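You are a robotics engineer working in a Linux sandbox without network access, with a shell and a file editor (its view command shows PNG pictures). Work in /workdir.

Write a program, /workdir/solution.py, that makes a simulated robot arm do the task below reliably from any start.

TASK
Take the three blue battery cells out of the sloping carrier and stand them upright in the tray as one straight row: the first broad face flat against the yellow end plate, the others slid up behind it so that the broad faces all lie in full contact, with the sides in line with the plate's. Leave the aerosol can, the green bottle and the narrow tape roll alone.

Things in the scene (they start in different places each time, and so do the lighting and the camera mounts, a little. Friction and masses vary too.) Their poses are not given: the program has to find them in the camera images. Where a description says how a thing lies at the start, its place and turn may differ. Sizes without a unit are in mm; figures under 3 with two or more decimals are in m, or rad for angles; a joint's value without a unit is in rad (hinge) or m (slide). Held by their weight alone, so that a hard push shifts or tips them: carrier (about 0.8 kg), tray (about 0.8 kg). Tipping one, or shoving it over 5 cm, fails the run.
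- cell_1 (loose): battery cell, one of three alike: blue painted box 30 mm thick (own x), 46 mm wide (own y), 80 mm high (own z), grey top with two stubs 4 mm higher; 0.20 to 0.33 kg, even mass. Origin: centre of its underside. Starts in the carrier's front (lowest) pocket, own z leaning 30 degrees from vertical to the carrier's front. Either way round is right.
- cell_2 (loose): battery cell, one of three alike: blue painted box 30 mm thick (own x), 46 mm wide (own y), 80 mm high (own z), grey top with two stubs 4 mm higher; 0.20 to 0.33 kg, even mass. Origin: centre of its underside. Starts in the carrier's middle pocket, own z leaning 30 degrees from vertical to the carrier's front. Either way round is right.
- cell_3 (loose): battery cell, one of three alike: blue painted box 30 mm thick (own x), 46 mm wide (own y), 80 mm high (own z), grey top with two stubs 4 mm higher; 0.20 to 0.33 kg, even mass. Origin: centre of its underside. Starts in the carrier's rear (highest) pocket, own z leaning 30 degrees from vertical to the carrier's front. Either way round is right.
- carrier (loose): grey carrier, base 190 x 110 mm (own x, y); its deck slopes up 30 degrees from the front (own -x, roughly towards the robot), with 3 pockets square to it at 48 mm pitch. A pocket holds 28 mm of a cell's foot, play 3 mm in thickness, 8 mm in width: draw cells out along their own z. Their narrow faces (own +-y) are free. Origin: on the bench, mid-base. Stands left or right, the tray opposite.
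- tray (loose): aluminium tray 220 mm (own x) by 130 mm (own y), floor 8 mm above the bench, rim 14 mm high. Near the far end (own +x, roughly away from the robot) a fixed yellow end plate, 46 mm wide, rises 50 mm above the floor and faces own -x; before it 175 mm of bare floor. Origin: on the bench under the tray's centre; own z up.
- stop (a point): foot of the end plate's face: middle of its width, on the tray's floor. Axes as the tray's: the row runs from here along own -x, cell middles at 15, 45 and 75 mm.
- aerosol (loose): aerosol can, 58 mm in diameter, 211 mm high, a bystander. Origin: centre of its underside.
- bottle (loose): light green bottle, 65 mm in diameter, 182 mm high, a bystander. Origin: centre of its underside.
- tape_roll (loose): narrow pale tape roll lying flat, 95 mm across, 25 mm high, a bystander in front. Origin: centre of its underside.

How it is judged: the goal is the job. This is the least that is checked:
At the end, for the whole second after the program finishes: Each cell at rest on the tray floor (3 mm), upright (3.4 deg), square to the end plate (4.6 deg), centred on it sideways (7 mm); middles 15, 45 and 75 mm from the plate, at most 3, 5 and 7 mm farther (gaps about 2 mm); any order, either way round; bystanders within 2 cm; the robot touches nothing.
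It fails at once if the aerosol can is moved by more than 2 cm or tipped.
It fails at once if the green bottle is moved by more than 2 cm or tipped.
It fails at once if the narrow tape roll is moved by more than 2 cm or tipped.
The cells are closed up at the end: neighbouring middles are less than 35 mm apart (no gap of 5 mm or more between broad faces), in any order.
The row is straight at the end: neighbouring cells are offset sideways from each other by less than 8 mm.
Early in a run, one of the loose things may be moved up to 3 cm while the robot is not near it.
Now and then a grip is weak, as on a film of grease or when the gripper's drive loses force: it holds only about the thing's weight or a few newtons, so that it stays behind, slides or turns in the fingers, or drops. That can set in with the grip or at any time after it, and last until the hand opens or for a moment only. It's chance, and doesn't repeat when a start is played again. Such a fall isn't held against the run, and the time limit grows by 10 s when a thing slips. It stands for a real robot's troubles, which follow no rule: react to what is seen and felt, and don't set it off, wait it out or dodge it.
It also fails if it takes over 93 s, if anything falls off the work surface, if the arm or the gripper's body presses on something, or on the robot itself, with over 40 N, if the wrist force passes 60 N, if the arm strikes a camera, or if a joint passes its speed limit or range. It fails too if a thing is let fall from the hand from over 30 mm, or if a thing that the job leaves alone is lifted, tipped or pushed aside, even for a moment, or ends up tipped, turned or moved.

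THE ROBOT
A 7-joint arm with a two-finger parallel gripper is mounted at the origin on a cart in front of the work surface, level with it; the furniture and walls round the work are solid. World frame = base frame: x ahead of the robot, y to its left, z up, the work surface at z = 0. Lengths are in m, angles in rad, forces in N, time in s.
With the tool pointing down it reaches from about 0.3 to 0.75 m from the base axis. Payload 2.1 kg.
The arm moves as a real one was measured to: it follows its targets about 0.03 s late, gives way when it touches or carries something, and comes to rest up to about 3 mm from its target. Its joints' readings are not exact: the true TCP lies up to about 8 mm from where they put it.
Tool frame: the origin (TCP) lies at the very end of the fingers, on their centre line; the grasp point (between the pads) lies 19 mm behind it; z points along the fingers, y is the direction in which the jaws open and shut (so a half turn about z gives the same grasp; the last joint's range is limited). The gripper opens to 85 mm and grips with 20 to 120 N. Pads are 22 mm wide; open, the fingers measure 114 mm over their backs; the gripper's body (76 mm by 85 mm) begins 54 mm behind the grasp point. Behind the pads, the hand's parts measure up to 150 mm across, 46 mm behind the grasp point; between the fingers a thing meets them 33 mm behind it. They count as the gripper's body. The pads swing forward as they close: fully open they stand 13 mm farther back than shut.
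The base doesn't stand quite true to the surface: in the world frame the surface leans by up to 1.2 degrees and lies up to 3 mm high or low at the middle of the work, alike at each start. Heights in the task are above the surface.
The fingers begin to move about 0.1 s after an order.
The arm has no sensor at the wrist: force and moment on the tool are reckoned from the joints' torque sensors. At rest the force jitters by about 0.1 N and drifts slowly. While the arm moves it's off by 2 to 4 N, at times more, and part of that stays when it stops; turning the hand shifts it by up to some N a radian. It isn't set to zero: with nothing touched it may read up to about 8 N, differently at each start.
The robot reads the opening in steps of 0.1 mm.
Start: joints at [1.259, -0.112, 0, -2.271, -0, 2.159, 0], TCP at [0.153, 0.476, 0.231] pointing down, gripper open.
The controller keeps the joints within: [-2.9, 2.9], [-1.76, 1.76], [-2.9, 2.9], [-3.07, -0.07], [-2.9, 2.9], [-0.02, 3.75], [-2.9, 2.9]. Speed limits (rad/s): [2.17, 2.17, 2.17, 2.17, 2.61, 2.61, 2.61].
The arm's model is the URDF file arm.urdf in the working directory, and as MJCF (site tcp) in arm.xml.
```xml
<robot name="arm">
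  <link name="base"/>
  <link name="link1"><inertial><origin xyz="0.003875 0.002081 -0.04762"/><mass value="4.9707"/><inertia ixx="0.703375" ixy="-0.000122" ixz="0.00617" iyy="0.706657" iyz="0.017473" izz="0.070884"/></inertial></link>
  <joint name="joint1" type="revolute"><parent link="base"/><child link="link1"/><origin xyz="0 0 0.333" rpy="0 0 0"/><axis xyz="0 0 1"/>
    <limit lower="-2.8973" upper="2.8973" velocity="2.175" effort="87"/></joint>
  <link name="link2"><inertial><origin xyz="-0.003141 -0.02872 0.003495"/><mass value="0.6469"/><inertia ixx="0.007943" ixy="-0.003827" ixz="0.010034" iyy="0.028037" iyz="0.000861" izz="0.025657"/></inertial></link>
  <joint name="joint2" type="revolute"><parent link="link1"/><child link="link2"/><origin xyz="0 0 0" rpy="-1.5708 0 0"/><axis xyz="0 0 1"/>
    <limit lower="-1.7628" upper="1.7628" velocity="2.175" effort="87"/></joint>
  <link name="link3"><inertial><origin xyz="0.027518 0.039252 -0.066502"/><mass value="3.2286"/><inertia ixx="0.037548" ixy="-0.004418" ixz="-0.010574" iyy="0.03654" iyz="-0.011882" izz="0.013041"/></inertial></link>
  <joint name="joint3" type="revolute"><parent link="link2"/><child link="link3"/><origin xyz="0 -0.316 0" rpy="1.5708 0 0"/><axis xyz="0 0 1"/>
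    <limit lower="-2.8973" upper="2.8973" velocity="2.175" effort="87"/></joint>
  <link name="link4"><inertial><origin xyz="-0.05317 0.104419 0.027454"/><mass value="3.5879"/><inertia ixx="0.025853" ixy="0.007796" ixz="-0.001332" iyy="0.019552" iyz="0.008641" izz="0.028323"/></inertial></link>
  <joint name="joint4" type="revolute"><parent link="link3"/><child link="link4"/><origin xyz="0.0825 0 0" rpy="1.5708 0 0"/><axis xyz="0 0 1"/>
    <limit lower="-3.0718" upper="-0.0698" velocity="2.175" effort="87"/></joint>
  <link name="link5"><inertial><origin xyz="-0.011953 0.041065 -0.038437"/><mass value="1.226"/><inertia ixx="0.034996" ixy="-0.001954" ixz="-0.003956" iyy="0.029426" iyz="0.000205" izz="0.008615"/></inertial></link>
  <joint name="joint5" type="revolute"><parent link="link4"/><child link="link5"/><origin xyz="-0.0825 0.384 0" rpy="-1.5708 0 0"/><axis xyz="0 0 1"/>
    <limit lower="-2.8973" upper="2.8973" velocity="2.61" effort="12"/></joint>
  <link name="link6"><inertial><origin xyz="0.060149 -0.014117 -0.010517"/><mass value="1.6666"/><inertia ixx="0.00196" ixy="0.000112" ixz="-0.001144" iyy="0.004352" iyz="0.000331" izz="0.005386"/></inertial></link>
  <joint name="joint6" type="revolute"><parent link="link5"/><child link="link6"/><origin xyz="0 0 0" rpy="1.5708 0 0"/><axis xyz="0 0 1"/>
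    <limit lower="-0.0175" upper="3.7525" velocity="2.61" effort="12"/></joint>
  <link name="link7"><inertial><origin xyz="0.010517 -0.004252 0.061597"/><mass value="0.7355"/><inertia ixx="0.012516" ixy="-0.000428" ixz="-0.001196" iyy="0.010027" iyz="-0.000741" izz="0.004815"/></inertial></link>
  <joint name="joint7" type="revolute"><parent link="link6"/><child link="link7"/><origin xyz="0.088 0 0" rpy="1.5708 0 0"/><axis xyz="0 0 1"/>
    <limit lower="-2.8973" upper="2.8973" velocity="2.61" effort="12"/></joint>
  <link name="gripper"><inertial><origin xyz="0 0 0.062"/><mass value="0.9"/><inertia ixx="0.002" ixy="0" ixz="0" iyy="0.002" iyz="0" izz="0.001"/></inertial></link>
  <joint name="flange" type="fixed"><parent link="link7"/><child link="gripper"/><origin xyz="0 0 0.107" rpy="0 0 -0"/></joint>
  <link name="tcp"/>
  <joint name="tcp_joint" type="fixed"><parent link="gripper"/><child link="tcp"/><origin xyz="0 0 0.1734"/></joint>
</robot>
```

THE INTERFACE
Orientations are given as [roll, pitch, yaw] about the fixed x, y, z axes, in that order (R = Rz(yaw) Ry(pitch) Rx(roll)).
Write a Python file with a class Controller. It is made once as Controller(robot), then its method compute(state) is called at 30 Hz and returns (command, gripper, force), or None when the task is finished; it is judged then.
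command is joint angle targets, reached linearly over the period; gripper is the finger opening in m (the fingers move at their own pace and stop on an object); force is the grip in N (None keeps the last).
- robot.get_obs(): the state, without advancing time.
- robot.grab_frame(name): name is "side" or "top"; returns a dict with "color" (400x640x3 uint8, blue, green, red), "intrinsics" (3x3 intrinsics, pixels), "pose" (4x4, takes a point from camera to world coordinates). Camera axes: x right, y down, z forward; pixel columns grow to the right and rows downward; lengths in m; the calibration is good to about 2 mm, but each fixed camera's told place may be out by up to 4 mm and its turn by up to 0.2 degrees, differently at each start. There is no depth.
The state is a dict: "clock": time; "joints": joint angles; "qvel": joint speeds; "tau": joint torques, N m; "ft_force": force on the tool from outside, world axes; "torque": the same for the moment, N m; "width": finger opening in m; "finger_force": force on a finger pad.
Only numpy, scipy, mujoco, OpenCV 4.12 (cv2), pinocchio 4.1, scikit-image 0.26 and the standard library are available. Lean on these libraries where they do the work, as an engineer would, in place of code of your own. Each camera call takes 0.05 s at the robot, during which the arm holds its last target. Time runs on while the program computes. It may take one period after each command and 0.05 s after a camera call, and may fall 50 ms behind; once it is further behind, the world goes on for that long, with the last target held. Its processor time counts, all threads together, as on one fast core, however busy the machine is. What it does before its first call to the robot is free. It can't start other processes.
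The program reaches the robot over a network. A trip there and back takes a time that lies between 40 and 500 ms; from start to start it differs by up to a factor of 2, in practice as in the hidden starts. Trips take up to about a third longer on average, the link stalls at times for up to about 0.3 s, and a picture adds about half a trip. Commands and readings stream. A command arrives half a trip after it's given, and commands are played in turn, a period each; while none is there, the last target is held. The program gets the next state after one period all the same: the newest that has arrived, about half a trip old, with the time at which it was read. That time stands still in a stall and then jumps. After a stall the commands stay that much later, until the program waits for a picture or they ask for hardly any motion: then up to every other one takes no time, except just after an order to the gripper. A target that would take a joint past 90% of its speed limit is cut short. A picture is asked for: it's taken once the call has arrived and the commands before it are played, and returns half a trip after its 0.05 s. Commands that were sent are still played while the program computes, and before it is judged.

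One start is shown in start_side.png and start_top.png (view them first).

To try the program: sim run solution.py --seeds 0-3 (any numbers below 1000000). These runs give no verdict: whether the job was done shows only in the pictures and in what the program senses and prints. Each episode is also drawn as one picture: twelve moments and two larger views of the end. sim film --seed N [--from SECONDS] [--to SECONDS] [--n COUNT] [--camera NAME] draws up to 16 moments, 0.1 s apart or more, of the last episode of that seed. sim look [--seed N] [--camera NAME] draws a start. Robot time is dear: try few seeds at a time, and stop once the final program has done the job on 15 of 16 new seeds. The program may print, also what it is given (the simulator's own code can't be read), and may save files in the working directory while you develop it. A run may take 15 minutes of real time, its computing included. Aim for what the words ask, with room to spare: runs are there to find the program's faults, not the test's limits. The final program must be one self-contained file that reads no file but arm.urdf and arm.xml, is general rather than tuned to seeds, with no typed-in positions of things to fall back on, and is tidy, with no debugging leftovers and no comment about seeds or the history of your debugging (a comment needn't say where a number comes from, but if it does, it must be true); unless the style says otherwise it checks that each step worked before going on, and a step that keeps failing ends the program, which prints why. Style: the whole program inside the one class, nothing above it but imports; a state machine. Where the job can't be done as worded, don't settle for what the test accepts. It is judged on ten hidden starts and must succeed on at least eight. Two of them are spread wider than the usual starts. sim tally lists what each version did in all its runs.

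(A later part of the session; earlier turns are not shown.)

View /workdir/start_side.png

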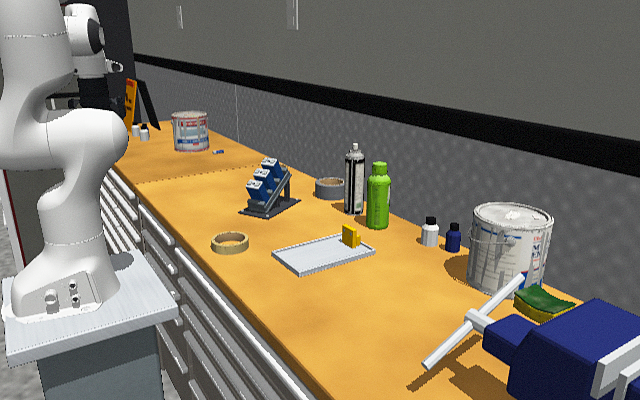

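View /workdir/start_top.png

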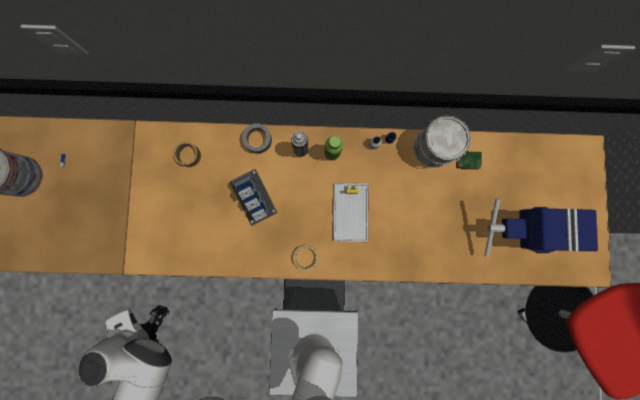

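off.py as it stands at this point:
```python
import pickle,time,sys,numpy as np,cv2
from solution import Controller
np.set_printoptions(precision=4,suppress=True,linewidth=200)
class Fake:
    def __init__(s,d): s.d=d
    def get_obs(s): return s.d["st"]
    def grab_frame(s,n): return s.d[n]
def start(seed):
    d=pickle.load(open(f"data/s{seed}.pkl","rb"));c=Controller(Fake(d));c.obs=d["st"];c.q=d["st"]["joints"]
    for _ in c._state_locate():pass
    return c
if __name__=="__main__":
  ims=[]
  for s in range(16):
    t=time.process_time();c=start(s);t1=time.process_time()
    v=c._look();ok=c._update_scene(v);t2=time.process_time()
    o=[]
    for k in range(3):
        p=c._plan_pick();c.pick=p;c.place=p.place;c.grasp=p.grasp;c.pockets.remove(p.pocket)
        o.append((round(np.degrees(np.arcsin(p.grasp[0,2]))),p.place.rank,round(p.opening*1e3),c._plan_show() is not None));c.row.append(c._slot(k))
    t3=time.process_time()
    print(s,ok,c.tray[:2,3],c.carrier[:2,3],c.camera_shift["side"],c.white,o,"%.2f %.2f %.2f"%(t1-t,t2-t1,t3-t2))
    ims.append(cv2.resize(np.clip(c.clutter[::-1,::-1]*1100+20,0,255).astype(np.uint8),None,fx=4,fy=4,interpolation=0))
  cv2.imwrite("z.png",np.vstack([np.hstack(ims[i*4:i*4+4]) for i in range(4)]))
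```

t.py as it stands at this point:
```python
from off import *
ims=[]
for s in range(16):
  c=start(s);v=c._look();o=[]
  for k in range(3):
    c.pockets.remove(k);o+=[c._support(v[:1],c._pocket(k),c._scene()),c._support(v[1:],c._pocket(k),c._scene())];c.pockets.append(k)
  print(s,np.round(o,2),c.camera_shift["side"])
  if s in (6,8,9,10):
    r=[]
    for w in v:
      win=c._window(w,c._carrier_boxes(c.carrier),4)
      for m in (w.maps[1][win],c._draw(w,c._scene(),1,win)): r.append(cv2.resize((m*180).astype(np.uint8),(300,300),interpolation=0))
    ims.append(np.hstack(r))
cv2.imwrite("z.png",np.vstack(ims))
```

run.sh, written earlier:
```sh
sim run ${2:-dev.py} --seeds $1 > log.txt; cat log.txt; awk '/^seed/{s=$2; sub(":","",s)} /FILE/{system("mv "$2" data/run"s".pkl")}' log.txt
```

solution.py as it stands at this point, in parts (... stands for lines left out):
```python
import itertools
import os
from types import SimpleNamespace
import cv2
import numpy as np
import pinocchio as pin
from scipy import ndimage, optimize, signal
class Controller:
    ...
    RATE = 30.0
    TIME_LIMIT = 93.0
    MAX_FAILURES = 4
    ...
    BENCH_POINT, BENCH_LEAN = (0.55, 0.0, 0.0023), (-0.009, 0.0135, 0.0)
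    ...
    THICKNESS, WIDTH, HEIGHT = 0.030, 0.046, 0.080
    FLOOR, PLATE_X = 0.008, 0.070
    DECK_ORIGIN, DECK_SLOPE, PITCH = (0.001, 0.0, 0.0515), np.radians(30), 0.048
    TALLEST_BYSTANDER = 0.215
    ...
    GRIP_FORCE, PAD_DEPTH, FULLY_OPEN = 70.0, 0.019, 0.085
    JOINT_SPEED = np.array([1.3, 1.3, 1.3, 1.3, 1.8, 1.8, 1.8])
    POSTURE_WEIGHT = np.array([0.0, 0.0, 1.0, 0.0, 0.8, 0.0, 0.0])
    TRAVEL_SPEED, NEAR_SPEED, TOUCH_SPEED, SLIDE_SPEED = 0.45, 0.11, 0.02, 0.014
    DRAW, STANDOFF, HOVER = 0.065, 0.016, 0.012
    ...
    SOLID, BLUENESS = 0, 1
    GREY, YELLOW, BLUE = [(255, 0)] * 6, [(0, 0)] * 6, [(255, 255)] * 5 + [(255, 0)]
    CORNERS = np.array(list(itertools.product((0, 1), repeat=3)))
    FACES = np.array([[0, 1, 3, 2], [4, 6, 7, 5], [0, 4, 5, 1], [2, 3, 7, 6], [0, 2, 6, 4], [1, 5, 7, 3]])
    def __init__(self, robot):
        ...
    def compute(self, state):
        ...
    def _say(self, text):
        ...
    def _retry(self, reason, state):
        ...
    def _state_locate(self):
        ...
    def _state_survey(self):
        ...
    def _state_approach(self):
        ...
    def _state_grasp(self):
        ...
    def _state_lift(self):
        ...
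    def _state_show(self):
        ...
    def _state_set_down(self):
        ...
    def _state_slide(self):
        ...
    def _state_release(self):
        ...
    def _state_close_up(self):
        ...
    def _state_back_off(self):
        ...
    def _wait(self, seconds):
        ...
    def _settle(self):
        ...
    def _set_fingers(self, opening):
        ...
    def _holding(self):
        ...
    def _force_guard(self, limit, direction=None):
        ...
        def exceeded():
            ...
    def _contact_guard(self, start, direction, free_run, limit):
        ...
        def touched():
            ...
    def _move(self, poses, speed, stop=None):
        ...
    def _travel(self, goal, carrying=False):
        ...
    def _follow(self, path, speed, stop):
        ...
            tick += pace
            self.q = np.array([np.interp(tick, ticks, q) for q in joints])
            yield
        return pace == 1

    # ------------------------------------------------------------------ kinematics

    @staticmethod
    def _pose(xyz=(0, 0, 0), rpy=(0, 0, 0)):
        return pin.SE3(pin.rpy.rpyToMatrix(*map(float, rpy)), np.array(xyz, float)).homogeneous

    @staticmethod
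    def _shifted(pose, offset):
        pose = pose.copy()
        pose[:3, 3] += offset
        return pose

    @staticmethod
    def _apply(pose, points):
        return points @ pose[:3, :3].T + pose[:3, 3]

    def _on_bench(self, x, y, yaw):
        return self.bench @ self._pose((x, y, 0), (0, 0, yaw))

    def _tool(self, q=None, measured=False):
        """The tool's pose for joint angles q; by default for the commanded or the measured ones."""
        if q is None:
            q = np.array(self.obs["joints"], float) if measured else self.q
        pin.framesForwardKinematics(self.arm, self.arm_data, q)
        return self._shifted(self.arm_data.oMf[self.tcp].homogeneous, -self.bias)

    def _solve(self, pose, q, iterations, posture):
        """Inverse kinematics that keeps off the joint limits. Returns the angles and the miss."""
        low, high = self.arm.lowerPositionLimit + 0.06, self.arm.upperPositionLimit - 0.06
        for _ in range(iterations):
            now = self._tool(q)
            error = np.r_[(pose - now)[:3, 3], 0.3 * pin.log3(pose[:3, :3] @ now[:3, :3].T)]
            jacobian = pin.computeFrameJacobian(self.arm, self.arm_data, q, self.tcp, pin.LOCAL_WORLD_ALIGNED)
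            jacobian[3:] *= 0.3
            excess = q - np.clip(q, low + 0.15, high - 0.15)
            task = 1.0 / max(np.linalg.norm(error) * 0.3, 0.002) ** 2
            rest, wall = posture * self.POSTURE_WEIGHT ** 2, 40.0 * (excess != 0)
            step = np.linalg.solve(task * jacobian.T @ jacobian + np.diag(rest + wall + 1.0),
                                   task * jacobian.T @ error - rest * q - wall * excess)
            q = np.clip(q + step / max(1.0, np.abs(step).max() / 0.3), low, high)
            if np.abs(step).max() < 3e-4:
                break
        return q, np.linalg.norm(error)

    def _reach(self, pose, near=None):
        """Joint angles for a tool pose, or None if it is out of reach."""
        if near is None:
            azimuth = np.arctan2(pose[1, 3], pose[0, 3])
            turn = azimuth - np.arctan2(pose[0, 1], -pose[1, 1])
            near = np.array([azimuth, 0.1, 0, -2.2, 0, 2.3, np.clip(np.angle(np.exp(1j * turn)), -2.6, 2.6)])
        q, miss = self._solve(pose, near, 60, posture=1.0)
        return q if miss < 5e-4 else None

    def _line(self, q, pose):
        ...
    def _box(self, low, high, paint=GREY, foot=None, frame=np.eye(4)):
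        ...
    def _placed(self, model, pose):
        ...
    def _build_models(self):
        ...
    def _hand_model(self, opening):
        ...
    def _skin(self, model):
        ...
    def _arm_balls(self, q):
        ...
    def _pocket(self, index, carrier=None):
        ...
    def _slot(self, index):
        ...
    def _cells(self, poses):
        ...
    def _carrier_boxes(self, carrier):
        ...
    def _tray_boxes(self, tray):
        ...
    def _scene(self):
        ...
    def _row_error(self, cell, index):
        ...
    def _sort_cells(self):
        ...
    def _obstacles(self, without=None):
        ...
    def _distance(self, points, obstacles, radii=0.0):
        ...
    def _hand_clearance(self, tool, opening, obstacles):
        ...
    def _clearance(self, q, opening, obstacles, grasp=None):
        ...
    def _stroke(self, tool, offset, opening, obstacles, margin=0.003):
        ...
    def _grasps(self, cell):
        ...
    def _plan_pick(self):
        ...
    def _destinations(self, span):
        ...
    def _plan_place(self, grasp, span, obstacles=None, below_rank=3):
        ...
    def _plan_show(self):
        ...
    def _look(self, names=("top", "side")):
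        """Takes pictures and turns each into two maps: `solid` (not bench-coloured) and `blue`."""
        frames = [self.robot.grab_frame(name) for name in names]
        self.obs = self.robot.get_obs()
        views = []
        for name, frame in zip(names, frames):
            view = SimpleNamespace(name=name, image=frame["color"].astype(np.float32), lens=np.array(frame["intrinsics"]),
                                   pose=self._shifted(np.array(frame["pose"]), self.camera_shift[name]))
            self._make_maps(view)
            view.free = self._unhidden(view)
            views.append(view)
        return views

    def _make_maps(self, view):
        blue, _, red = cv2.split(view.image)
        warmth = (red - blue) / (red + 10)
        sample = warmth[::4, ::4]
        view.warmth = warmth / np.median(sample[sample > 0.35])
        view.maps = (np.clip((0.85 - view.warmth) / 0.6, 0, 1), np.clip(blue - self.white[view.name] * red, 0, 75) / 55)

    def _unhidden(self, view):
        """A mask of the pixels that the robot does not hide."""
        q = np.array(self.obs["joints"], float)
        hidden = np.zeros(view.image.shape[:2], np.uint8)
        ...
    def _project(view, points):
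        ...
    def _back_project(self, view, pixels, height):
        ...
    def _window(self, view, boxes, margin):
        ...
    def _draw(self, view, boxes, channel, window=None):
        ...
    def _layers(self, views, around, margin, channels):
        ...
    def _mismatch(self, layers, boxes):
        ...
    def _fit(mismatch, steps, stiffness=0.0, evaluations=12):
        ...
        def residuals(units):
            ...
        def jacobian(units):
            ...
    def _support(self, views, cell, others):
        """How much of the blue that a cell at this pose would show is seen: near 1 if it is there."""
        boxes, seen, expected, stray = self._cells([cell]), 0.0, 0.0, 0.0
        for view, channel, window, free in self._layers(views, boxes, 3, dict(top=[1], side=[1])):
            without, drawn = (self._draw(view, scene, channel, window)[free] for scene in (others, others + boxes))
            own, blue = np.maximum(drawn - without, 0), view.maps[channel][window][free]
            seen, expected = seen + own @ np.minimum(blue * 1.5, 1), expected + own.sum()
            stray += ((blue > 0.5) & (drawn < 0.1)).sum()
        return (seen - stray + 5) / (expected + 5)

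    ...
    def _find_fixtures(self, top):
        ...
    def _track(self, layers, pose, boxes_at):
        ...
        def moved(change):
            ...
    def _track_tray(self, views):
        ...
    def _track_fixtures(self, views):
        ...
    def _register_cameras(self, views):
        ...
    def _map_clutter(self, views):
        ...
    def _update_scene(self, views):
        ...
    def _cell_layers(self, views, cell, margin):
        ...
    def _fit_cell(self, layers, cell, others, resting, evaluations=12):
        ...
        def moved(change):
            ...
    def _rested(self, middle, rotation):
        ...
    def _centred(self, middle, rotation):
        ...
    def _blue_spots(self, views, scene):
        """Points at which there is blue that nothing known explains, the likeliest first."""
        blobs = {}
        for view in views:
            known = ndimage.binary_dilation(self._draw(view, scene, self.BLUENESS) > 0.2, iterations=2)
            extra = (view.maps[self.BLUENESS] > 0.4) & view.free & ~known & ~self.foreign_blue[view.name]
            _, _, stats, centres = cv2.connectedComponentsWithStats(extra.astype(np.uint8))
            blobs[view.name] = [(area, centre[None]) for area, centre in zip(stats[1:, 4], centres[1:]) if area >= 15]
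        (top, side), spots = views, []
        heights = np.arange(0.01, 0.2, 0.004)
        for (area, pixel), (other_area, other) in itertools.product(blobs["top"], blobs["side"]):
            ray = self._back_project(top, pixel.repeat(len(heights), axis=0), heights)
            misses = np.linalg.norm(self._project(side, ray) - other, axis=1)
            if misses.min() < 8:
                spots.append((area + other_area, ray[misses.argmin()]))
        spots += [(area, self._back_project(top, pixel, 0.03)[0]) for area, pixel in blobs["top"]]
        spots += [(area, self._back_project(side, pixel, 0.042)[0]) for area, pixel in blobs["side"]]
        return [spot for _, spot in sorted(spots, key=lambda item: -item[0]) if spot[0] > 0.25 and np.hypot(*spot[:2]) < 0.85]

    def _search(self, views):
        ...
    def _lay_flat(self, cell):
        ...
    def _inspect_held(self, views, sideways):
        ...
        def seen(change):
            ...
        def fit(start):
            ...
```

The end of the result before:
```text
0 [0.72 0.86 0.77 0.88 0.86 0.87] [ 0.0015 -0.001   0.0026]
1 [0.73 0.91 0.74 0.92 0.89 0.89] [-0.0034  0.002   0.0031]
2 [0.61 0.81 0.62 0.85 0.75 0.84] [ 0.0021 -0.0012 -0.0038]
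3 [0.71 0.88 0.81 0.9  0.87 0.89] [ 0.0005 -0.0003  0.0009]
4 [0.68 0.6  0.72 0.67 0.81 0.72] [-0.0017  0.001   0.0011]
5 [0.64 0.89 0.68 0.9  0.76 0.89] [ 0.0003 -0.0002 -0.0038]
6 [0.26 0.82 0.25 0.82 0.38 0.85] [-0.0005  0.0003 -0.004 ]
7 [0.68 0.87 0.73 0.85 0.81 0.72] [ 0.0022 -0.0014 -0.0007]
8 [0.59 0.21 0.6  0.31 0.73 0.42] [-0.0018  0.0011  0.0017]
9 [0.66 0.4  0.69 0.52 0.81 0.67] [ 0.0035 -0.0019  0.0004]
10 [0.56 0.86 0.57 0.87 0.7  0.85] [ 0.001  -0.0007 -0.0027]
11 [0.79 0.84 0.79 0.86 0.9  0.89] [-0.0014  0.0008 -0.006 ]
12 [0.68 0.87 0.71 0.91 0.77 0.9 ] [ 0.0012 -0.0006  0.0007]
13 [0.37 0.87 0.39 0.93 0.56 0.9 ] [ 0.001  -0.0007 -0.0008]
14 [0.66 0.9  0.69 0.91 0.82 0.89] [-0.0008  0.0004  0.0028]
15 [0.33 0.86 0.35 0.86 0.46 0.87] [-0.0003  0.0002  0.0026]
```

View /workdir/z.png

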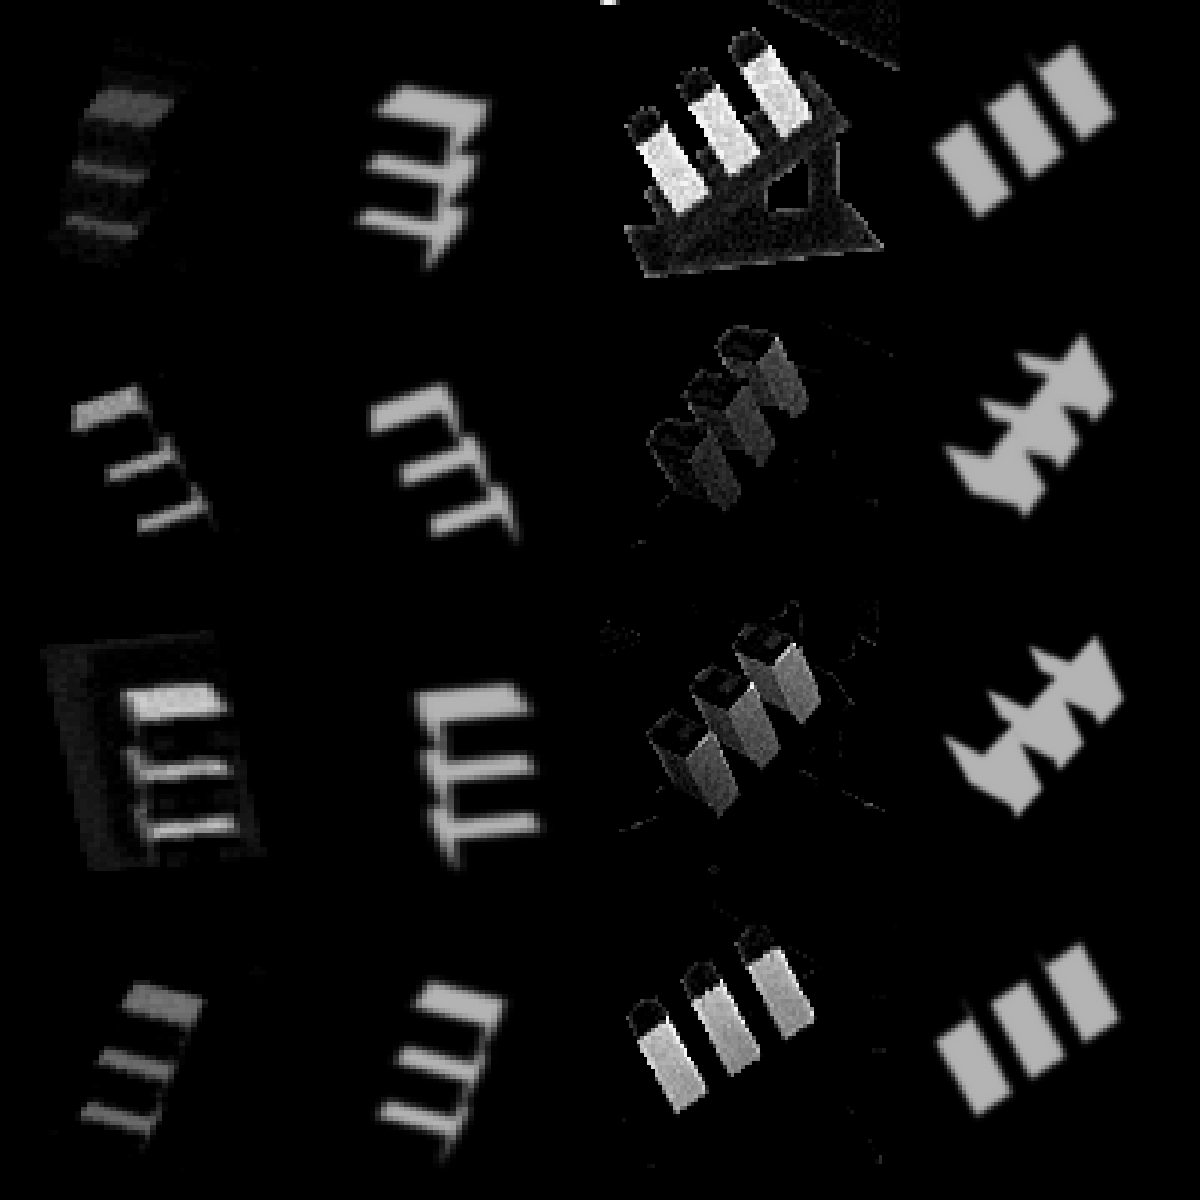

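```bash
cd /workdir; cat > t.py <<'E'
from off import *
for s in range(16):
  c=start(s);v=c._look();o=""
  for w in v:
    win=c._window(w,c._carrier_boxes(c.carrier),4)
    b=c._draw(w,c._scene(),1,win);so=c._draw(w,c._scene(),0,win);im=w.image[win]
    t=c._draw(w,c._placed(c.tray_model,c.tray),0)>.99
    o+=" | %s cell %s car %s tray %s"%(w.name,np.median(im[b>.9],0).astype(int),np.median(im[(so>.99)&(b<.01)&(im.max(2)<125)],0).astype(int),np.median(w.image[t],0).astype(int))
  print(s,o)
ims=[pickle.load(open(f"data/s{s}.pkl","rb"))[n]["color"] for s,n in ((6,"top"),(15,"top"),(8,"side"),(9,"side"))]
cv2.imwrite("z.png",np.vstack([np.hstack(ims[:2]),np.hstack(ims[2:])]))
E
python t.py
```

View /workdir/z.png

```text
0  | top cell [75 43 24] car [62 60 59] tray [178 179 182] | side cell [84 41 15] car [56 52 48] tray [235 233 233]
1  | top cell [76 46 24] car [67 67 65] tray [142 151 150] | side cell [92 47 19] car [71 68 67] tray [197 206 203]
2  | top cell [63 35 17] car [38 37 37] tray [162 163 162] | side cell [90 43 17] car [58 54 51] tray [237 233 229]
3  | top cell [78 44 24] car [73 69 68] tray [181 178 177] | side cell [69 34 13] car [54 49 49] tray [212 207 205]
4  | top cell [82 48 24] car [75 74 71] tray [178 176 175] | side cell [71 46 40] car [46 51 59] tray [226 223 229]
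5  | top cell [74 41 22] car [61 61 62] tray [177 173 172] | side cell [76 35 13] car [53 52 53] tray [242 244 244]
6  | top cell [62 46 44] car [67 67 71] tray [147 147 151] | side cell [79 35 11] car [62 53 51] tray [227 216 213]
7  | top cell [65 36 18] car [64 61 59] tray [158 157 158] | side cell [86 51 44] car [58 59 69] tray [252 250 248]
8  | top cell [65 38 20] car [71 73 73] tray [186 179 177] | side cell [68 52 57] car [59 70 83] tray [238 244 244]
9  | top cell [79 44 21] car [72 67 66] tray [175 175 177] | side cell [81 55 59] car [66 73 89] tray [243 243 246]
10  | top cell [83 57 51] car [76 78 82] tray [196 194 197] | side cell [115  77  68] car [ 74  86 100] tray [199 202 207]
11  | top cell [78 44 24] car [65 61 61] tray [158 159 159] | side cell [118  70  56] car [76 76 83] tray [205 207 208]
12  | top cell [70 40 19] car [70 68 65] tray [183 183 185] | side cell [75 37 13] car [57 55 50] tray [253 253 252]
13  | top cell [70 50 45] car [76 74 77] tray [190 191 185] | side cell [83 39 15] car [63 57 57] tray [245 243 238]
14  | top cell [61 36 20] car [65 63 63] tray [170 166 165] | side cell [64 32 12] car [54 52 50] tray [187 181 178]
15  | top cell [78 59 56] car [79 84 86] tray [170 173 175] | side cell [84 40 14] car [59 56 53] tray [223 220 224]
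```

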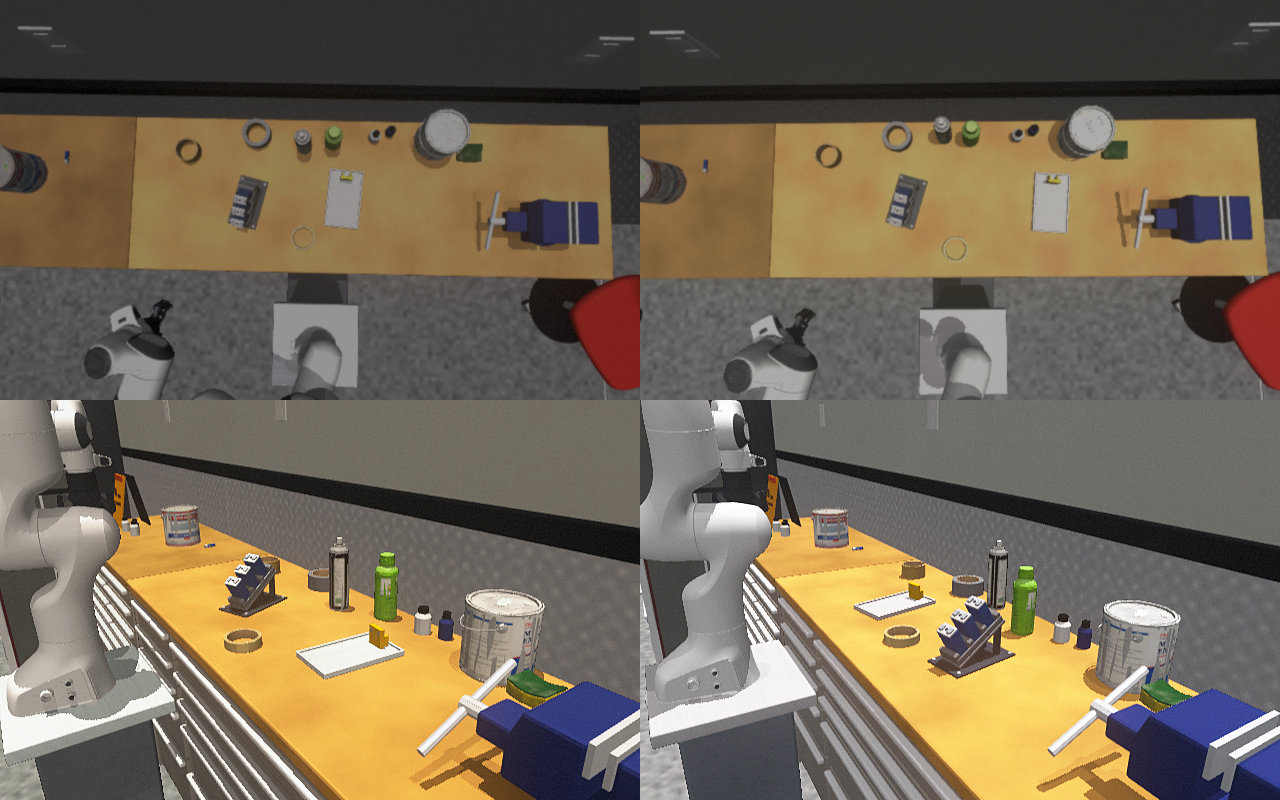

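```bash
cd /workdir; python - <<'E'
s=open("solution.py").read()
def rep(a,b):
    global s
    assert s.count(a)==1,(a,s.count(a)); s=s.replace(a,b)
rep('image=frame["color"].astype(np.float32), lens','image=self._deglare(frame["color"]), lens')
rep('''    def _make_maps(self, view):
        blue, _, red = cv2.split(view.image)
        warmth = (red - blue) / (red + 10)
        sample = warmth[::4, ::4]
        view.warmth = warmth / np.median(sample[sample > 0.35])
''','''    @staticmethod
    def _warmth(image):
        """How orange each pixel is, whatever its brightness: 1 on the bench, 0 on grey."""
        blue, _, red = cv2.split(image.astype(np.float32))
        warmth = (red - blue) / (red + 10)
        sample = warmth[::4, ::4]
        return warmth / np.median(sample[sample > 0.35])

    def _deglare(self, image):
        """Takes off the bench-coloured veil that glare lays over dark things."""
        grey, blue, bench = np.float32([(1, 1, 1), (1, 0.25, 0.05), (0.17, 0.53, 1)])
        light = cv2.LUT(image, np.linspace(0, 1, 256, dtype=np.float32) ** 2.2)
        share = cv2.transform(light, np.linalg.inv([grey, blue, bench]).T[2:]).clip(-0.02, 0.1)
        dark = cv2.erode(((self._warmth(image) < 0.6) & (image[..., 2] < 130)).astype(np.float32), np.ones((3, 3)))
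        veil = cv2.blur(share * dark, (17, 17)) / (cv2.blur(dark, (17, 17)) + 0.003)
        light = np.maximum(light - veil.clip(0)[..., None] * bench, 0.002)
        return 255 * cv2.pow(light, 1 / 2.2)

    def _make_maps(self, view):
        blue, _, red = cv2.split(view.image)
        view.warmth = self._warmth(view.image)
''')
rep('''rest + wall + 1.0)''','''rest + wall + 1.0 + 3.0 * posture)''')
rep('''        q, miss = self._solve(pose, near, 60, posture=1.0)
''','''        q, miss = self._solve(pose, near, 20, posture=0.0)
''')
rep('''-2.6, 2.6)])
''','''-2.6, 2.6)])
            near = self._solve(pose, near, 40, posture=1.0)[0]
''')
open("solution.py","w").write(s)
E
cat > t.py <<'E'
from off import *
ims=[]
for s in range(16):
  c=start(s);t=time.process_time();v=c._look();t=time.process_time()-t;o=[]
  for k in range(3):
    c.pockets.remove(k);o+=[c._support(v[:1],c._pocket(k),c._scene()),c._support(v[1:],c._pocket(k),c._scene())];c.pockets.append(k)
  print(s,np.round(o,2),c.camera_shift["side"],t)
  if s in (6,8,9,10):
    r=[]
    for w in v:
      win=c._window(w,c._carrier_boxes(c.carrier),4)
      for m in (w.maps[1][win],w.maps[0][win]): r.append(cv2.resize((m*180).astype(np.uint8),(300,300),interpolation=0))
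    ims.append(np.hstack(r))
cv2.imwrite("z1.png",np.vstack(ims))
E
export OMP_NUM_THREADS=1; python t.py; python off.py
```

View /workdir/z1.png

```text
0 [0.72 0.86 0.77 0.88 0.87 0.87] [ 0.0016 -0.001   0.0027] 0.03574826299999989
1 [0.74 0.91 0.73 0.93 0.89 0.9 ] [-0.0033  0.0019  0.0029] 0.03416997699999991
2 [0.59 0.81 0.6  0.85 0.73 0.84] [ 0.002  -0.0011 -0.0039] 0.03490930899999989
3 [0.74 0.89 0.83 0.91 0.89 0.9 ] [ 0.0004 -0.0002  0.0009] 0.031770374999999795
4 [0.67 0.83 0.71 0.84 0.81 0.83] [-0.0017  0.001   0.0012] 0.03494888300000021
5 [0.64 0.87 0.66 0.89 0.75 0.88] [ 0.0003 -0.0002 -0.0039] 0.04517620499999975
6 [0.63 0.82 0.59 0.84 0.63 0.86] [-0.0005  0.0003 -0.0041] 0.046070738000000055
7 [0.66 0.87 0.7  0.9  0.8  0.87] [ 0.0021 -0.0013 -0.0004] 0.04328858600000007
8 [0.59 0.84 0.6  0.86 0.72 0.84] [-0.0017  0.001   0.002 ] 0.042663832000000124
9 [0.64 0.78 0.67 0.89 0.81 0.87] [ 0.0034 -0.0019  0.0011] 0.04044005999999989
10 [0.77 0.86 0.77 0.86 0.88 0.87] [ 0.0011 -0.0008 -0.0023] 0.03845863999999999
11 [0.78 0.9  0.79 0.9  0.9  0.89] [-0.0013  0.0008 -0.0057] 0.04118732999999963
12 [0.66 0.87 0.69 0.9  0.76 0.89] [ 0.0013 -0.0007  0.0006] 0.036316561999999664
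13 [0.54 0.86 0.57 0.93 0.79 0.9 ] [ 0.001  -0.0007 -0.0007] 0.04284861100000015
14 [0.66 0.9  0.69 0.91 0.82 0.89] [-0.0009  0.0005  0.0029] 0.04112783500000017
15 [0.49 0.84 0.52 0.86 0.66 0.88] [-0.0003  0.0002  0.0026] 0.04048041299999916
0 True [ 0.6187 -0.1946] [0.5474 0.1906] [ 0.0016 -0.001   0.0027] {'top': 0.9781419634819031, 'side': 1.0086580514907837} [(0, 0, 82, True), (0, 0, 82, True), (0, 0, 82, True)] 0.37 0.11 0.06
1 True [0.594  0.1713] [ 0.4498 -0.1596] [-0.0033  0.0019  0.0029] {'top': 0.9527025818824768, 'side': 0.9718115329742432} [(0, 0, 82, True), (0, 0, 82, True), (0, 0, 82, True)] 0.37 0.13 0.06
2 True [ 0.5408 -0.1647] [0.5366 0.2708] [ 0.002  -0.0011 -0.0039] {'top': 1.0, 'side': 1.034188151359558} [(0, 0, 82, True), (0, 0, 82, True), (0, 0, 82, True)] 0.31 0.09 0.05
3 True [0.5803 0.2427] [ 0.4688 -0.1202] [ 0.0004 -0.0002  0.0009] {'top': 1.0220996141433716, 'side': 1.0331752300262451} [(0, 0, 82, True), (0, 0, 82, True), (0, 0, 82, True)] 0.24 0.08 0.05
4 True [ 0.5012 -0.2085] [0.5345 0.2371] [-0.0017  0.001   0.0012] {'top': 1.0170453786849976, 'side': 0.9913043975830078} [(0, 0, 82, True), (0, 0, 82, True), (0, 0, 82, True)] 0.24 0.09 0.06
5 True [0.6276 0.1205] [ 0.5792 -0.211 ] [ 0.0003 -0.0002 -0.0039] {'top': 1.0289015769958496, 'side': 0.9959016442298889} [(0, 0, 82, True), (0, 0, 82, True), (0, 0, 82, True)] 0.23 0.10 0.05
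6 True [ 0.5515 -0.0994] [0.5276 0.268 ] [-0.0005  0.0003 -0.0041] {'top': 0.9735099077224731, 'side': 1.066997766494751} [(0, 0, 82, True), (0, 0, 82, True), (0, 0, 82, True)] 0.25 0.11 0.05
7 True [0.6035 0.1179] [ 0.4696 -0.2147] [ 0.0021 -0.0013 -0.0004] {'top': 0.9937106966972351, 'side': 1.0120967626571655} [(0, 0, 82, True), (0, 0, 82, True), (0, 0, 82, True)] 0.26 0.12 0.08
8 True [ 0.555  -0.2128] [0.5263 0.2278] [-0.0017  0.001   0.002 ] {'top': 1.0505620241165161, 'side': 0.9752065539360046} [(0, 0, 82, True), (0, 0, 82, True), (0, 0, 82, True)] 0.32 0.10 0.07
9 True [0.5231 0.2406] [ 0.5216 -0.1832] [ 0.0034 -0.0019  0.0011] {'top': 0.9942857027053833, 'side': 0.9919354915618896} [(0, 0, 82, True), (0, 0, 82, True), (0, 0, 82, True)] 0.35 0.14 0.08
10 True [ 0.5553 -0.198 ] [0.5665 0.0854] [ 0.0011 -0.0008 -0.0023] {'top': 0.9948979020118713, 'side': 0.9615384340286255} [(0, 0, 82, True), (0, 0, 82, True), (0, 0, 82, True)] 0.29 0.10 0.06
11 True [ 0.5003 -0.1653] [0.4674 0.0772] [-0.0013  0.0008 -0.0057] {'top': 0.9937888979911804, 'side': 0.9887633323669434} [(0, 0, 82, True), (0, 0, 82, True), (0, 0, 82, True)] 0.34 0.12 0.07
12 True [0.4499 0.3252] [ 0.5127 -0.2871] [ 0.0013 -0.0007  0.0006] {'top': 0.989189088344574, 'side': 1.0079364776611328} [(0, 0, 82, True), (0, 0, 82, True), (0, 0, 82, True)] 0.31 0.11 0.09
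13 True [0.6378 0.1381] [ 0.5742 -0.1643] [ 0.001  -0.0007 -0.0007] {'top': 1.026455044746399, 'side': 1.029411792755127} [(0, 0, 82, True), (0, 0, 82, True), (0, 0, 82, True)] 0.32 0.11 0.07
14 True [0.5426 0.22  ] [ 0.4998 -0.1064] [-0.0009  0.0005  0.0029] {'top': 1.0290696620941162, 'side': 1.0511364936828613} [(0, 0, 82, True), (0, 0, 82, True), (0, 0, 82, True)] 0.34 0.12 0.07
15 True [ 0.5392 -0.3296] [0.5459 0.2107] [-0.0003  0.0002  0.0026] {'top': 0.9715909957885742, 'side': 1.0} [(0, 0, 82, True), (0, 0, 82, True), (0, 0, 82, True)] 0.36 0.12 0.07
```

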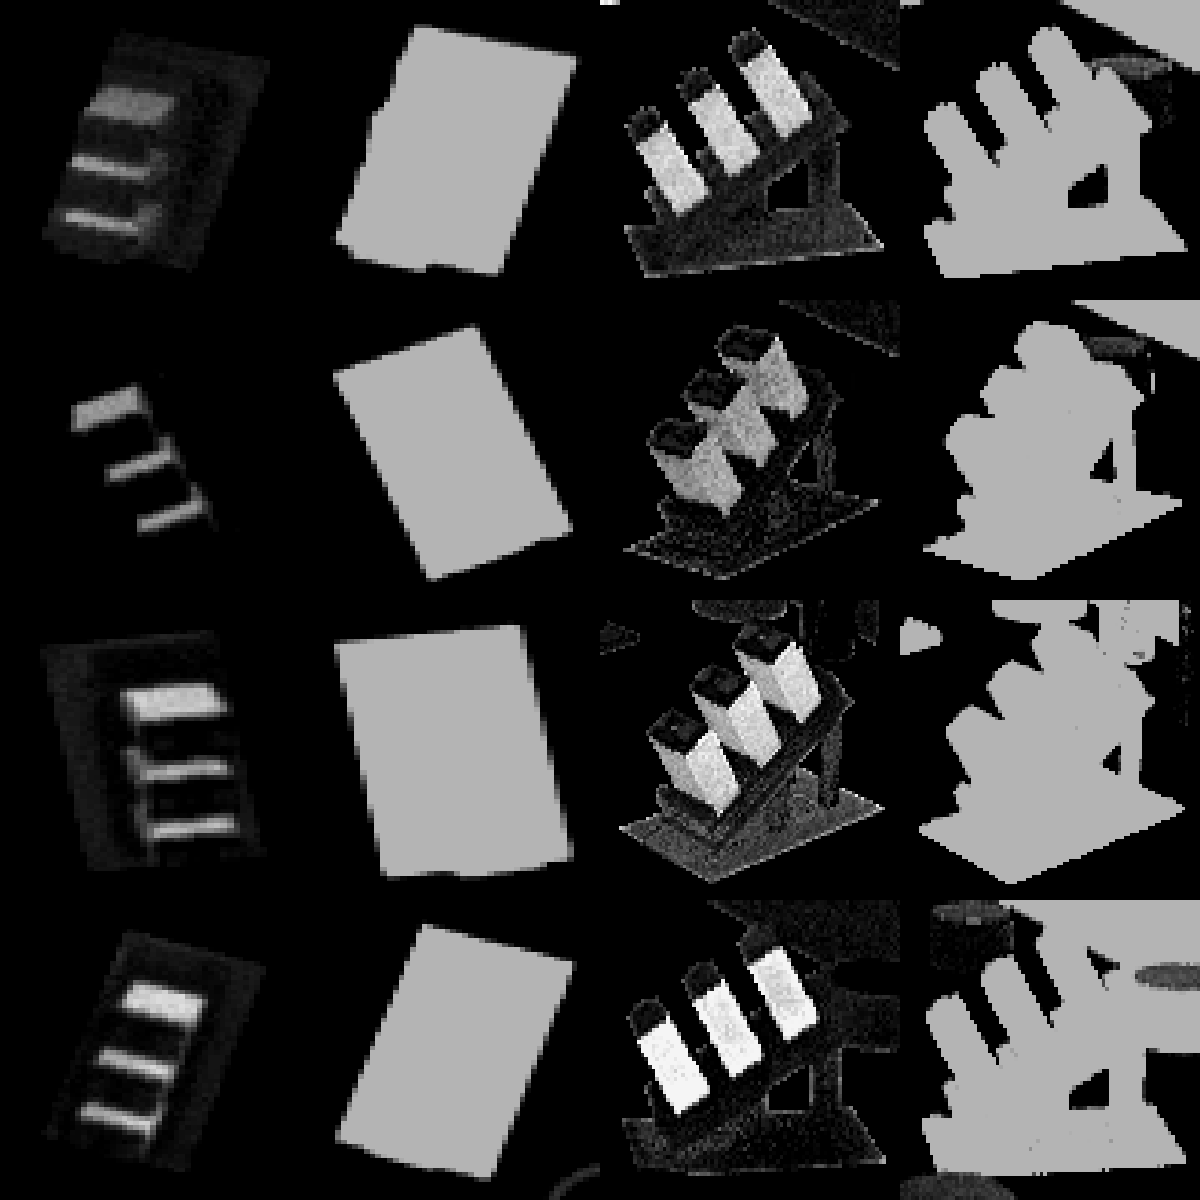

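```bash
cd /workdir; sed -i 's/np.minimum(blue \* 1.5, 1)/np.clip(2.5 * blue - 0.5, 0, 1)/; s/extra = (view.maps\[self.BLUENESS\] > 0.4)/extra = (view.maps[self.BLUENESS] > 0.5)/' solution.py; bash run.sh 0-3
```

```text
seed 0: stopped at 93.01 s: out of time (93.01 s, 2.0 s of it while the program computed)
  peaks (forces smoothed over 0.04 s; joint_speed as a share of its limit): {'wrist_N': 11.39, 'joint_speed': 0.83}
  printed:
       [locate 0.0]   [approach 0.0](cpu 0.44)   [grasp 2.1]   [lift 3.8]   [show 4.5]  8.0 s  the tray lies 17 mm from where it was expected
          inspect True dG [-2.1  0.  -5.7] bias [ 1.  -8.5  0. ]
       [set_down 7.8]      inspect False dG [-1.5  0.   7.7] bias [ 1.  -8.5  0. ]
       [slide 11.5] 13.6 s  cell 1 slid up, contact felt at +4.4 mm
       [release 13.8]   [approach 14.8] 17.4 s    loose cell at [ 0.675 -0.208  0.01 ], axis [0.01 0.01 1.  ]
       [grasp 20.0]   [lift 21.3]   [show 21.9]      inspect True dG [-2.2  0.  -3.4] bias [  1.1 -10.    0.1]
       [set_down 23.7]      inspect False dG [-2.9  0.   6.6] bias [  1.1 -10.    0.1]
       [slide 27.6] 29.6 s  cell 1 slid up, contact felt at +1.1 mm
       [release 29.9]   [approach 31.0] 33.7 s    loose cell at [ 0.674 -0.209  0.01 ], axis [0.01 0.01 1.  ]
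       [grasp 35.9] 37.2 s  fingers at 51.4 mm, 73 N
     38.3 s  no firm grip on the cell
       [survey 38.3] 40.2 s    loose cell at [ 0.678 -0.209  0.01 ], axis [-0.04 -0.06  1.  ]
       [approach 39.9](cpu 0.73)   [grasp 42.1]   [lift 43.4]   [show 43.9] 45.8 s  the cell has moved in the fingers: 9 mm, -8 deg
          inspect True dG [-5.1  0.  -5. ] bias [ 0.6 -5.8  0. ]
       [set_down 45.5] 47.6 s  the cell has moved in the fingers: 8 mm, 6 deg
          inspect False dG [1.1 0.  7.4] bias [ 0.6 -5.8  0. ]
          inspect False dG [-1.2  0.  -0.2] bias [ 0.6 -5.8  0. ]
       [slide 49.4] 51.2 s  cell 1 slid up, contact felt at +0.2 mm
       [release 51.4]   [approach 52.4] 54.9 s    loose cell at [ 0.678 -0.207  0.01 ], axis [0.01 0.01 1.  ]
       [grasp 57.6]   [lift 58.9]   [show 59.5]      inspect True dG [-1.3  0.  -4.9] bias [ 0.9 -8.6  0. ]
       [set_down 61.3]      inspect False dG [-2.2  0.   6.4] bias [ 0.9 -8.6  0. ]
       [slide 64.8] 66.9 s  cell 1 slid up, no contact felt at +4.0 mm
       [release 67.1]   [approach 68.2] 70.8 s    row 1: +3.9 mm back, -0.9 mm aside, +0.7 deg
       [grasp 70.5]   [lift 72.2]   [show 73.0]      inspect True dG [-1.3  0.  -4.9] bias [ 1.1 -9.7  0. ]
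       [set_down 76.2]      inspect False dG [-1.4  0.   6.5] bias [ 1.1 -9.7  0. ]
       [slide 79.9] 82.4 s  cell 2 slid up, no contact felt at +4.8 mm
       [release 82.6]   [approach 83.6] 86.1 s    row 1: +3.8 mm back, -0.5 mm aside, -2.3 deg
     86.1 s    loose cell at [ 0.66  -0.212  0.011], axis [0.01 0.01 1.  ]
    (cpu 0.38)   [grasp 88.3]   [lift 89.6] 91.0 s  the cell is stuck
       [survey 91.0]
    FILE /workdir/data/r1799215435128_1498.pkl
seed 1: stopped at 91.05 s: the program stopped with an error, or used up its computing time (91.05 s, 15.24 s of it while the program computed)
  peaks (forces smoothed over 0.04 s; joint_speed as a share of its limit): {'wrist_N': 15.86, 'joint_speed': 0.81}
  printed:
    Traceback (most recent call last):
      File "/workdir/dev.py", line 32, in compute
        pickle.dump(dict(log=s.log,fr=s.robot.fr,snaps=s.snaps),open(f,"wb")); print("\nFILE",f)
        ~~~~~~~~~~~^^^^^^^^^^^^^^^^^^^^^^^^^^^^^^^^^^^^^^^^^^^^^^^^^^^^^^^^^^
    OSError: [Errno 27] File too large
       [locate 0.0]   [approach 0.0](cpu 0.53)  3.5 s  the tray lies 25 mm from where it was expected
       [grasp 3.3]   [lift 4.9]   [show 5.7]  9.8 s  the cell has moved in the fingers: 12 mm, -3 deg
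          inspect True dG [ 9.2  0.  -8. ] bias [ 0.1  1.9 -0. ]
       [set_down 9.5]      inspect False dG [0.9 0.  7.7] bias [ 0.1  1.9 -0. ]
       [slide 12.6] 14.5 s  cell 1 slid up, contact felt at +2.9 mm
       [release 14.7]   [approach 15.5]   [survey 17.9](cpu 0.98) 20.5 s  a cell is not in sight
    (cpu 1.90) 22.8 s    loose cell at [0.677 0.165 0.007], axis [0.01 0.01 1.  ]
       [approach 22.6](cpu 1.05)   [grasp 24.8] 26.1 s  fingers at 38.5 mm, 74 N
     27.3 s  no firm grip on the cell
       [survey 27.3] 29.4 s  the tray lies 48 mm from where it was expected
     29.4 s    loose cell at [0.67  0.175 0.007], axis [-0.09 -0.1   0.99]
       [approach 29.1](cpu 0.84)   [grasp 31.3]   [lift 32.6]   [show 33.2]      inspect True dG [ 1.3  0.  -6.6] bias [ 1.6  4.4 -0.1]
       [set_down 34.1]      inspect False dG [-1.1  0.   0.7] bias [ 1.6  4.4 -0.1]
       [slide 36.5] 38.7 s  cell 1 slid up, no contact felt at +5.4 mm
       [release 38.9]   [approach 39.8]   [survey 42.5](cpu 1.04) 45.1 s    row 1: +0.8 mm back, +1.1 mm aside, -0.2 deg
       [approach 44.9](cpu 0.83)   [survey 47.2](cpu 1.09) 49.9 s    row 1: +0.7 mm back, +1.3 mm aside, -0.1 deg
       [approach 49.7](cpu 0.95)   [survey 52.0](cpu 1.06) 54.6 s    row 1: +0.9 mm back, +1.2 mm aside, +0.0 deg
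       [approach 54.3](cpu 1.04)   [survey 56.7](cpu 1.08) 59.3 s    row 1: +0.8 mm back, +1.8 mm aside, +0.3 deg
       [approach 59.1](cpu 1.14)   [survey 61.5](cpu 1.01) 64.0 s    row 1: +0.9 mm back, +1.5 mm aside, -0.4 deg
       [approach 63.8](cpu 1.07)   [survey 66.2](cpu 0.96) 68.8 s    row 1: +0.8 mm back, +1.1 mm aside, +0.0 deg
       [approach 68.5](cpu 0.91)   [survey 70.8](cpu 0.90) 73.4 s    row 1: +0.8 mm back, +1.4 mm aside, +0.1 deg
       [approach 73.2](cpu 1.04)   [survey 75.6](cpu 0.95) 78.1 s    row 1: +0.8 mm back, +0.9 mm aside, +0.4 deg
       [approach 77.9](cpu 0.89)   [survey 80.2](cpu 0.96) 82.8 s    row 1: +0.6 mm back, +1.2 mm aside, -0.1 deg
       [approach 82.6](cpu 1.22)   [survey 85.2](cpu 0.78) 87.7 s    row 1: +0.5 mm back, +1.3 mm aside, -0.3 deg
       [approach 87.4](cpu 1.34)   [survey 89.9](cpu 0.92)
seed 2: ran (74.39 s, 1.49 s of it while the program computed)
  peaks (forces smoothed over 0.04 s; joint_speed as a share of its limit): {'wrist_N': 10.18, 'joint_speed': 0.77}
  printed:
       [locate 0.0]   [approach 0.0](cpu 0.43)  2.3 s  the tray lies 18 mm from where it was expected
       [grasp 2.1]   [lift 3.7]   [show 4.5]      inspect True dG [ 0.8  0.  -2.8] bias [-2.1 -9.1  0.1]
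       [set_down 7.8]      inspect False dG [-0.6  0.   3.3] bias [-2.1 -9.1  0.1]
       [slide 11.2] 13.1 s  cell 1 slid up, contact felt at +2.3 mm
       [release 13.3]   [approach 14.2] 16.7 s    loose cell at [ 0.608 -0.17   0.011], axis [0.01 0.01 1.  ]
       [grasp 19.0]   [lift 20.4]   [show 21.0]      inspect True dG [ 0.6 -0.  -2.8] bias [-1.7 -7.7  0.1]
       [set_down 23.1]      inspect False dG [-1.4  0.   3.5] bias [-1.7 -7.7  0.1]
       [slide 26.5] 28.7 s  cell 1 slid up, no contact felt at +4.2 mm
       [release 28.9]   [approach 29.8] 32.4 s    row 1: +1.2 mm back, -1.9 mm aside, -6.4 deg
       [grasp 32.1]   [lift 33.8]   [show 34.6]      inspect True dG [-0.1 -0.  -1.7] bias [-1.7 -7.7  0.1]
       [set_down 40.4]      inspect False dG [-3.5  0.   3. ] bias [-1.7 -7.7  0.1]
       [slide 46.3] 48.5 s  cell 2 slid up, no contact felt at +3.8 mm
       [release 48.7]   [approach 49.7] 52.0 s    row 1: +2.3 mm back, -2.1 mm aside, -1.8 deg
     52.0 s    row 2: -0.2 mm back, -2.5 mm aside, -1.9 deg
       [grasp 51.8]   [lift 53.5]   [show 54.2]      inspect True dG [-0.2  0.  -2.7] bias [-1.6 -6.9  0.1]
       [set_down 57.0]      inspect False dG [-4.3  0.   2.7] bias [-1.6 -6.9  0.1]
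       [slide 61.4] 63.6 s  cell 3 slid up, no contact felt at +3.2 mm
       [release 63.8]   [survey 64.7] 66.3 s    row 1: +2.5 mm back, -2.6 mm aside, -2.5 deg
     66.3 s    row 2: -1.0 mm back, -2.8 mm aside, -0.9 deg
     66.3 s    row 3: -0.4 mm back, -2.2 mm aside, -1.9 deg
       [close_up 66.1]   [survey 71.2] 72.8 s    row 1: +2.1 mm back, -2.7 mm aside, -2.6 deg
     72.8 s    row 2: -1.4 mm back, -2.9 mm aside, -0.4 deg
     72.8 s    row 3: -1.0 mm back, -2.5 mm aside, -3.1 deg
     72.8 s  done: the row is complete
       [done 72.6]
    FILE /workdir/data/r1799215409734_1502.pkl
seed 3: stopped at 93.01 s: out of time (93.01 s, 3.99 s of it while the program computed)
  peaks (forces smoothed over 0.04 s; joint_speed as a share of its limit): {'wrist_N': 11.49, 'joint_speed': 0.82}
  printed:
       [locate 0.0]   [approach 0.0](cpu 0.49)  3.5 s  the tray lies 22 mm from where it was expected
       [grasp 3.3]   [lift 5.0]   [show 5.8]      inspect True dG [ 4.9 -0.  -5.6] bias [ 1.4  8.1 -0.1]
       [set_down 9.2]      inspect False dG [0.  0.  7.2] bias [ 1.4  8.1 -0.1]
       [slide 12.2] 14.2 s  cell 1 slid up, contact felt at +4.0 mm
       [release 14.4]   [approach 15.3]   [survey 17.6] 19.6 s    loose cell at [0.66  0.227 0.007], axis [0.01 0.01 1.  ]
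       [approach 19.3](cpu 1.05)   [grasp 21.8]   [lift 23.1]   [show 23.7] 26.5 s  the cell has moved in the fingers: 14 mm, 0 deg
          inspect True dG [12.7  0.  -6.9] bias [ 1.8 10.5 -0.1]
       [set_down 26.3]      inspect False dG [ 1.  -0.   6.6] bias [ 1.8 10.5 -0.1]
       [slide 29.3] 30.8 s  cell 1 slid up, contact felt at -2.0 mm
       [release 31.0]   [approach 31.9]   [survey 34.3] 36.2 s    loose cell at [0.66  0.231 0.007], axis [0.01 0.01 1.  ]
       [approach 36.0](cpu 1.04)   [grasp 38.4]   [lift 39.7]   [show 40.3] 43.2 s  the cell has moved in the fingers: 15 mm, 1 deg
          inspect True dG [13.7 -0.  -6.6] bias [ 1.7 10.4 -0.1]
       [set_down 43.0]      inspect False dG [0.2 0.  6.3] bias [ 1.7 10.4 -0.1]
       [slide 45.9] 47.5 s  cell 1 slid up, contact felt at -1.8 mm
       [release 47.6]   [approach 48.6]   [survey 50.9] 52.9 s    loose cell at [0.66  0.231 0.007], axis [0.01 0.01 1.  ]
       [approach 52.7](cpu 0.77)   [grasp 55.0]   [lift 56.3]   [show 56.9] 59.8 s  the cell has moved in the fingers: 15 mm, 1 deg
          inspect True dG [14.   0.  -6.8] bias [ 1.7  9.9 -0.1]
       [set_down 59.6] 62.6 s  the cell has moved in the fingers: 13 mm, -1 deg
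          inspect False dG [-12.2   0.    5. ] bias [ 1.7  9.9 -0.1]
     65.8 s  the cell has moved in the fingers: 13 mm, -0 deg
          inspect False dG [12.6  0.   1.5] bias [ 1.7  9.9 -0.1]
     69.0 s  the cell has moved in the fingers: 13 mm, 2 deg
          inspect False dG [-12.7  -0.   -0.9] bias [ 1.7  9.9 -0.1]
       [slide 70.3] 72.0 s  cell 1 slid up, contact felt at -0.4 mm
       [release 72.2]   [approach 73.1]   [survey 75.5] 77.4 s    loose cell at [0.664 0.231 0.007], axis [0.01 0.01 1.  ]
       [approach 77.2](cpu 1.09)   [grasp 79.7]   [lift 81.0]   [show 81.5] 84.7 s  the cell has moved in the fingers: 15 mm, 0 deg
          inspect True dG [13.3 -0.  -7.4] bias [ 1.8 10.5 -0.1]
       [set_down 84.5] 87.5 s  the cell has moved in the fingers: 15 mm, 1 deg
          inspect False dG [-13.3   0.    5.9] bias [ 1.8 10.5 -0.1]
     90.8 s  the cell has moved in the fingers: 13 mm, 0 deg
          inspect False dG [13.5 -0.   1.5] bias [ 1.8 10.5 -0.1]
    
    FILE /workdir/data/r1799215445946_1505.pkl
seed 0 drawn, picture: /workdir/pics/film_24_0.png
seed 1 drawn, picture: /workdir/pics/film_24_1.png
seed 2 drawn, picture: /workdir/pics/film_24_2.png
seed 3 drawn, picture: /workdir/pics/film_24_3.png
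4 run
sh: -c: line 1: syntax error near unexpected token `('
sh: -c: line 1: `mv print("\nFILE",f) data/run1.pkl'
```

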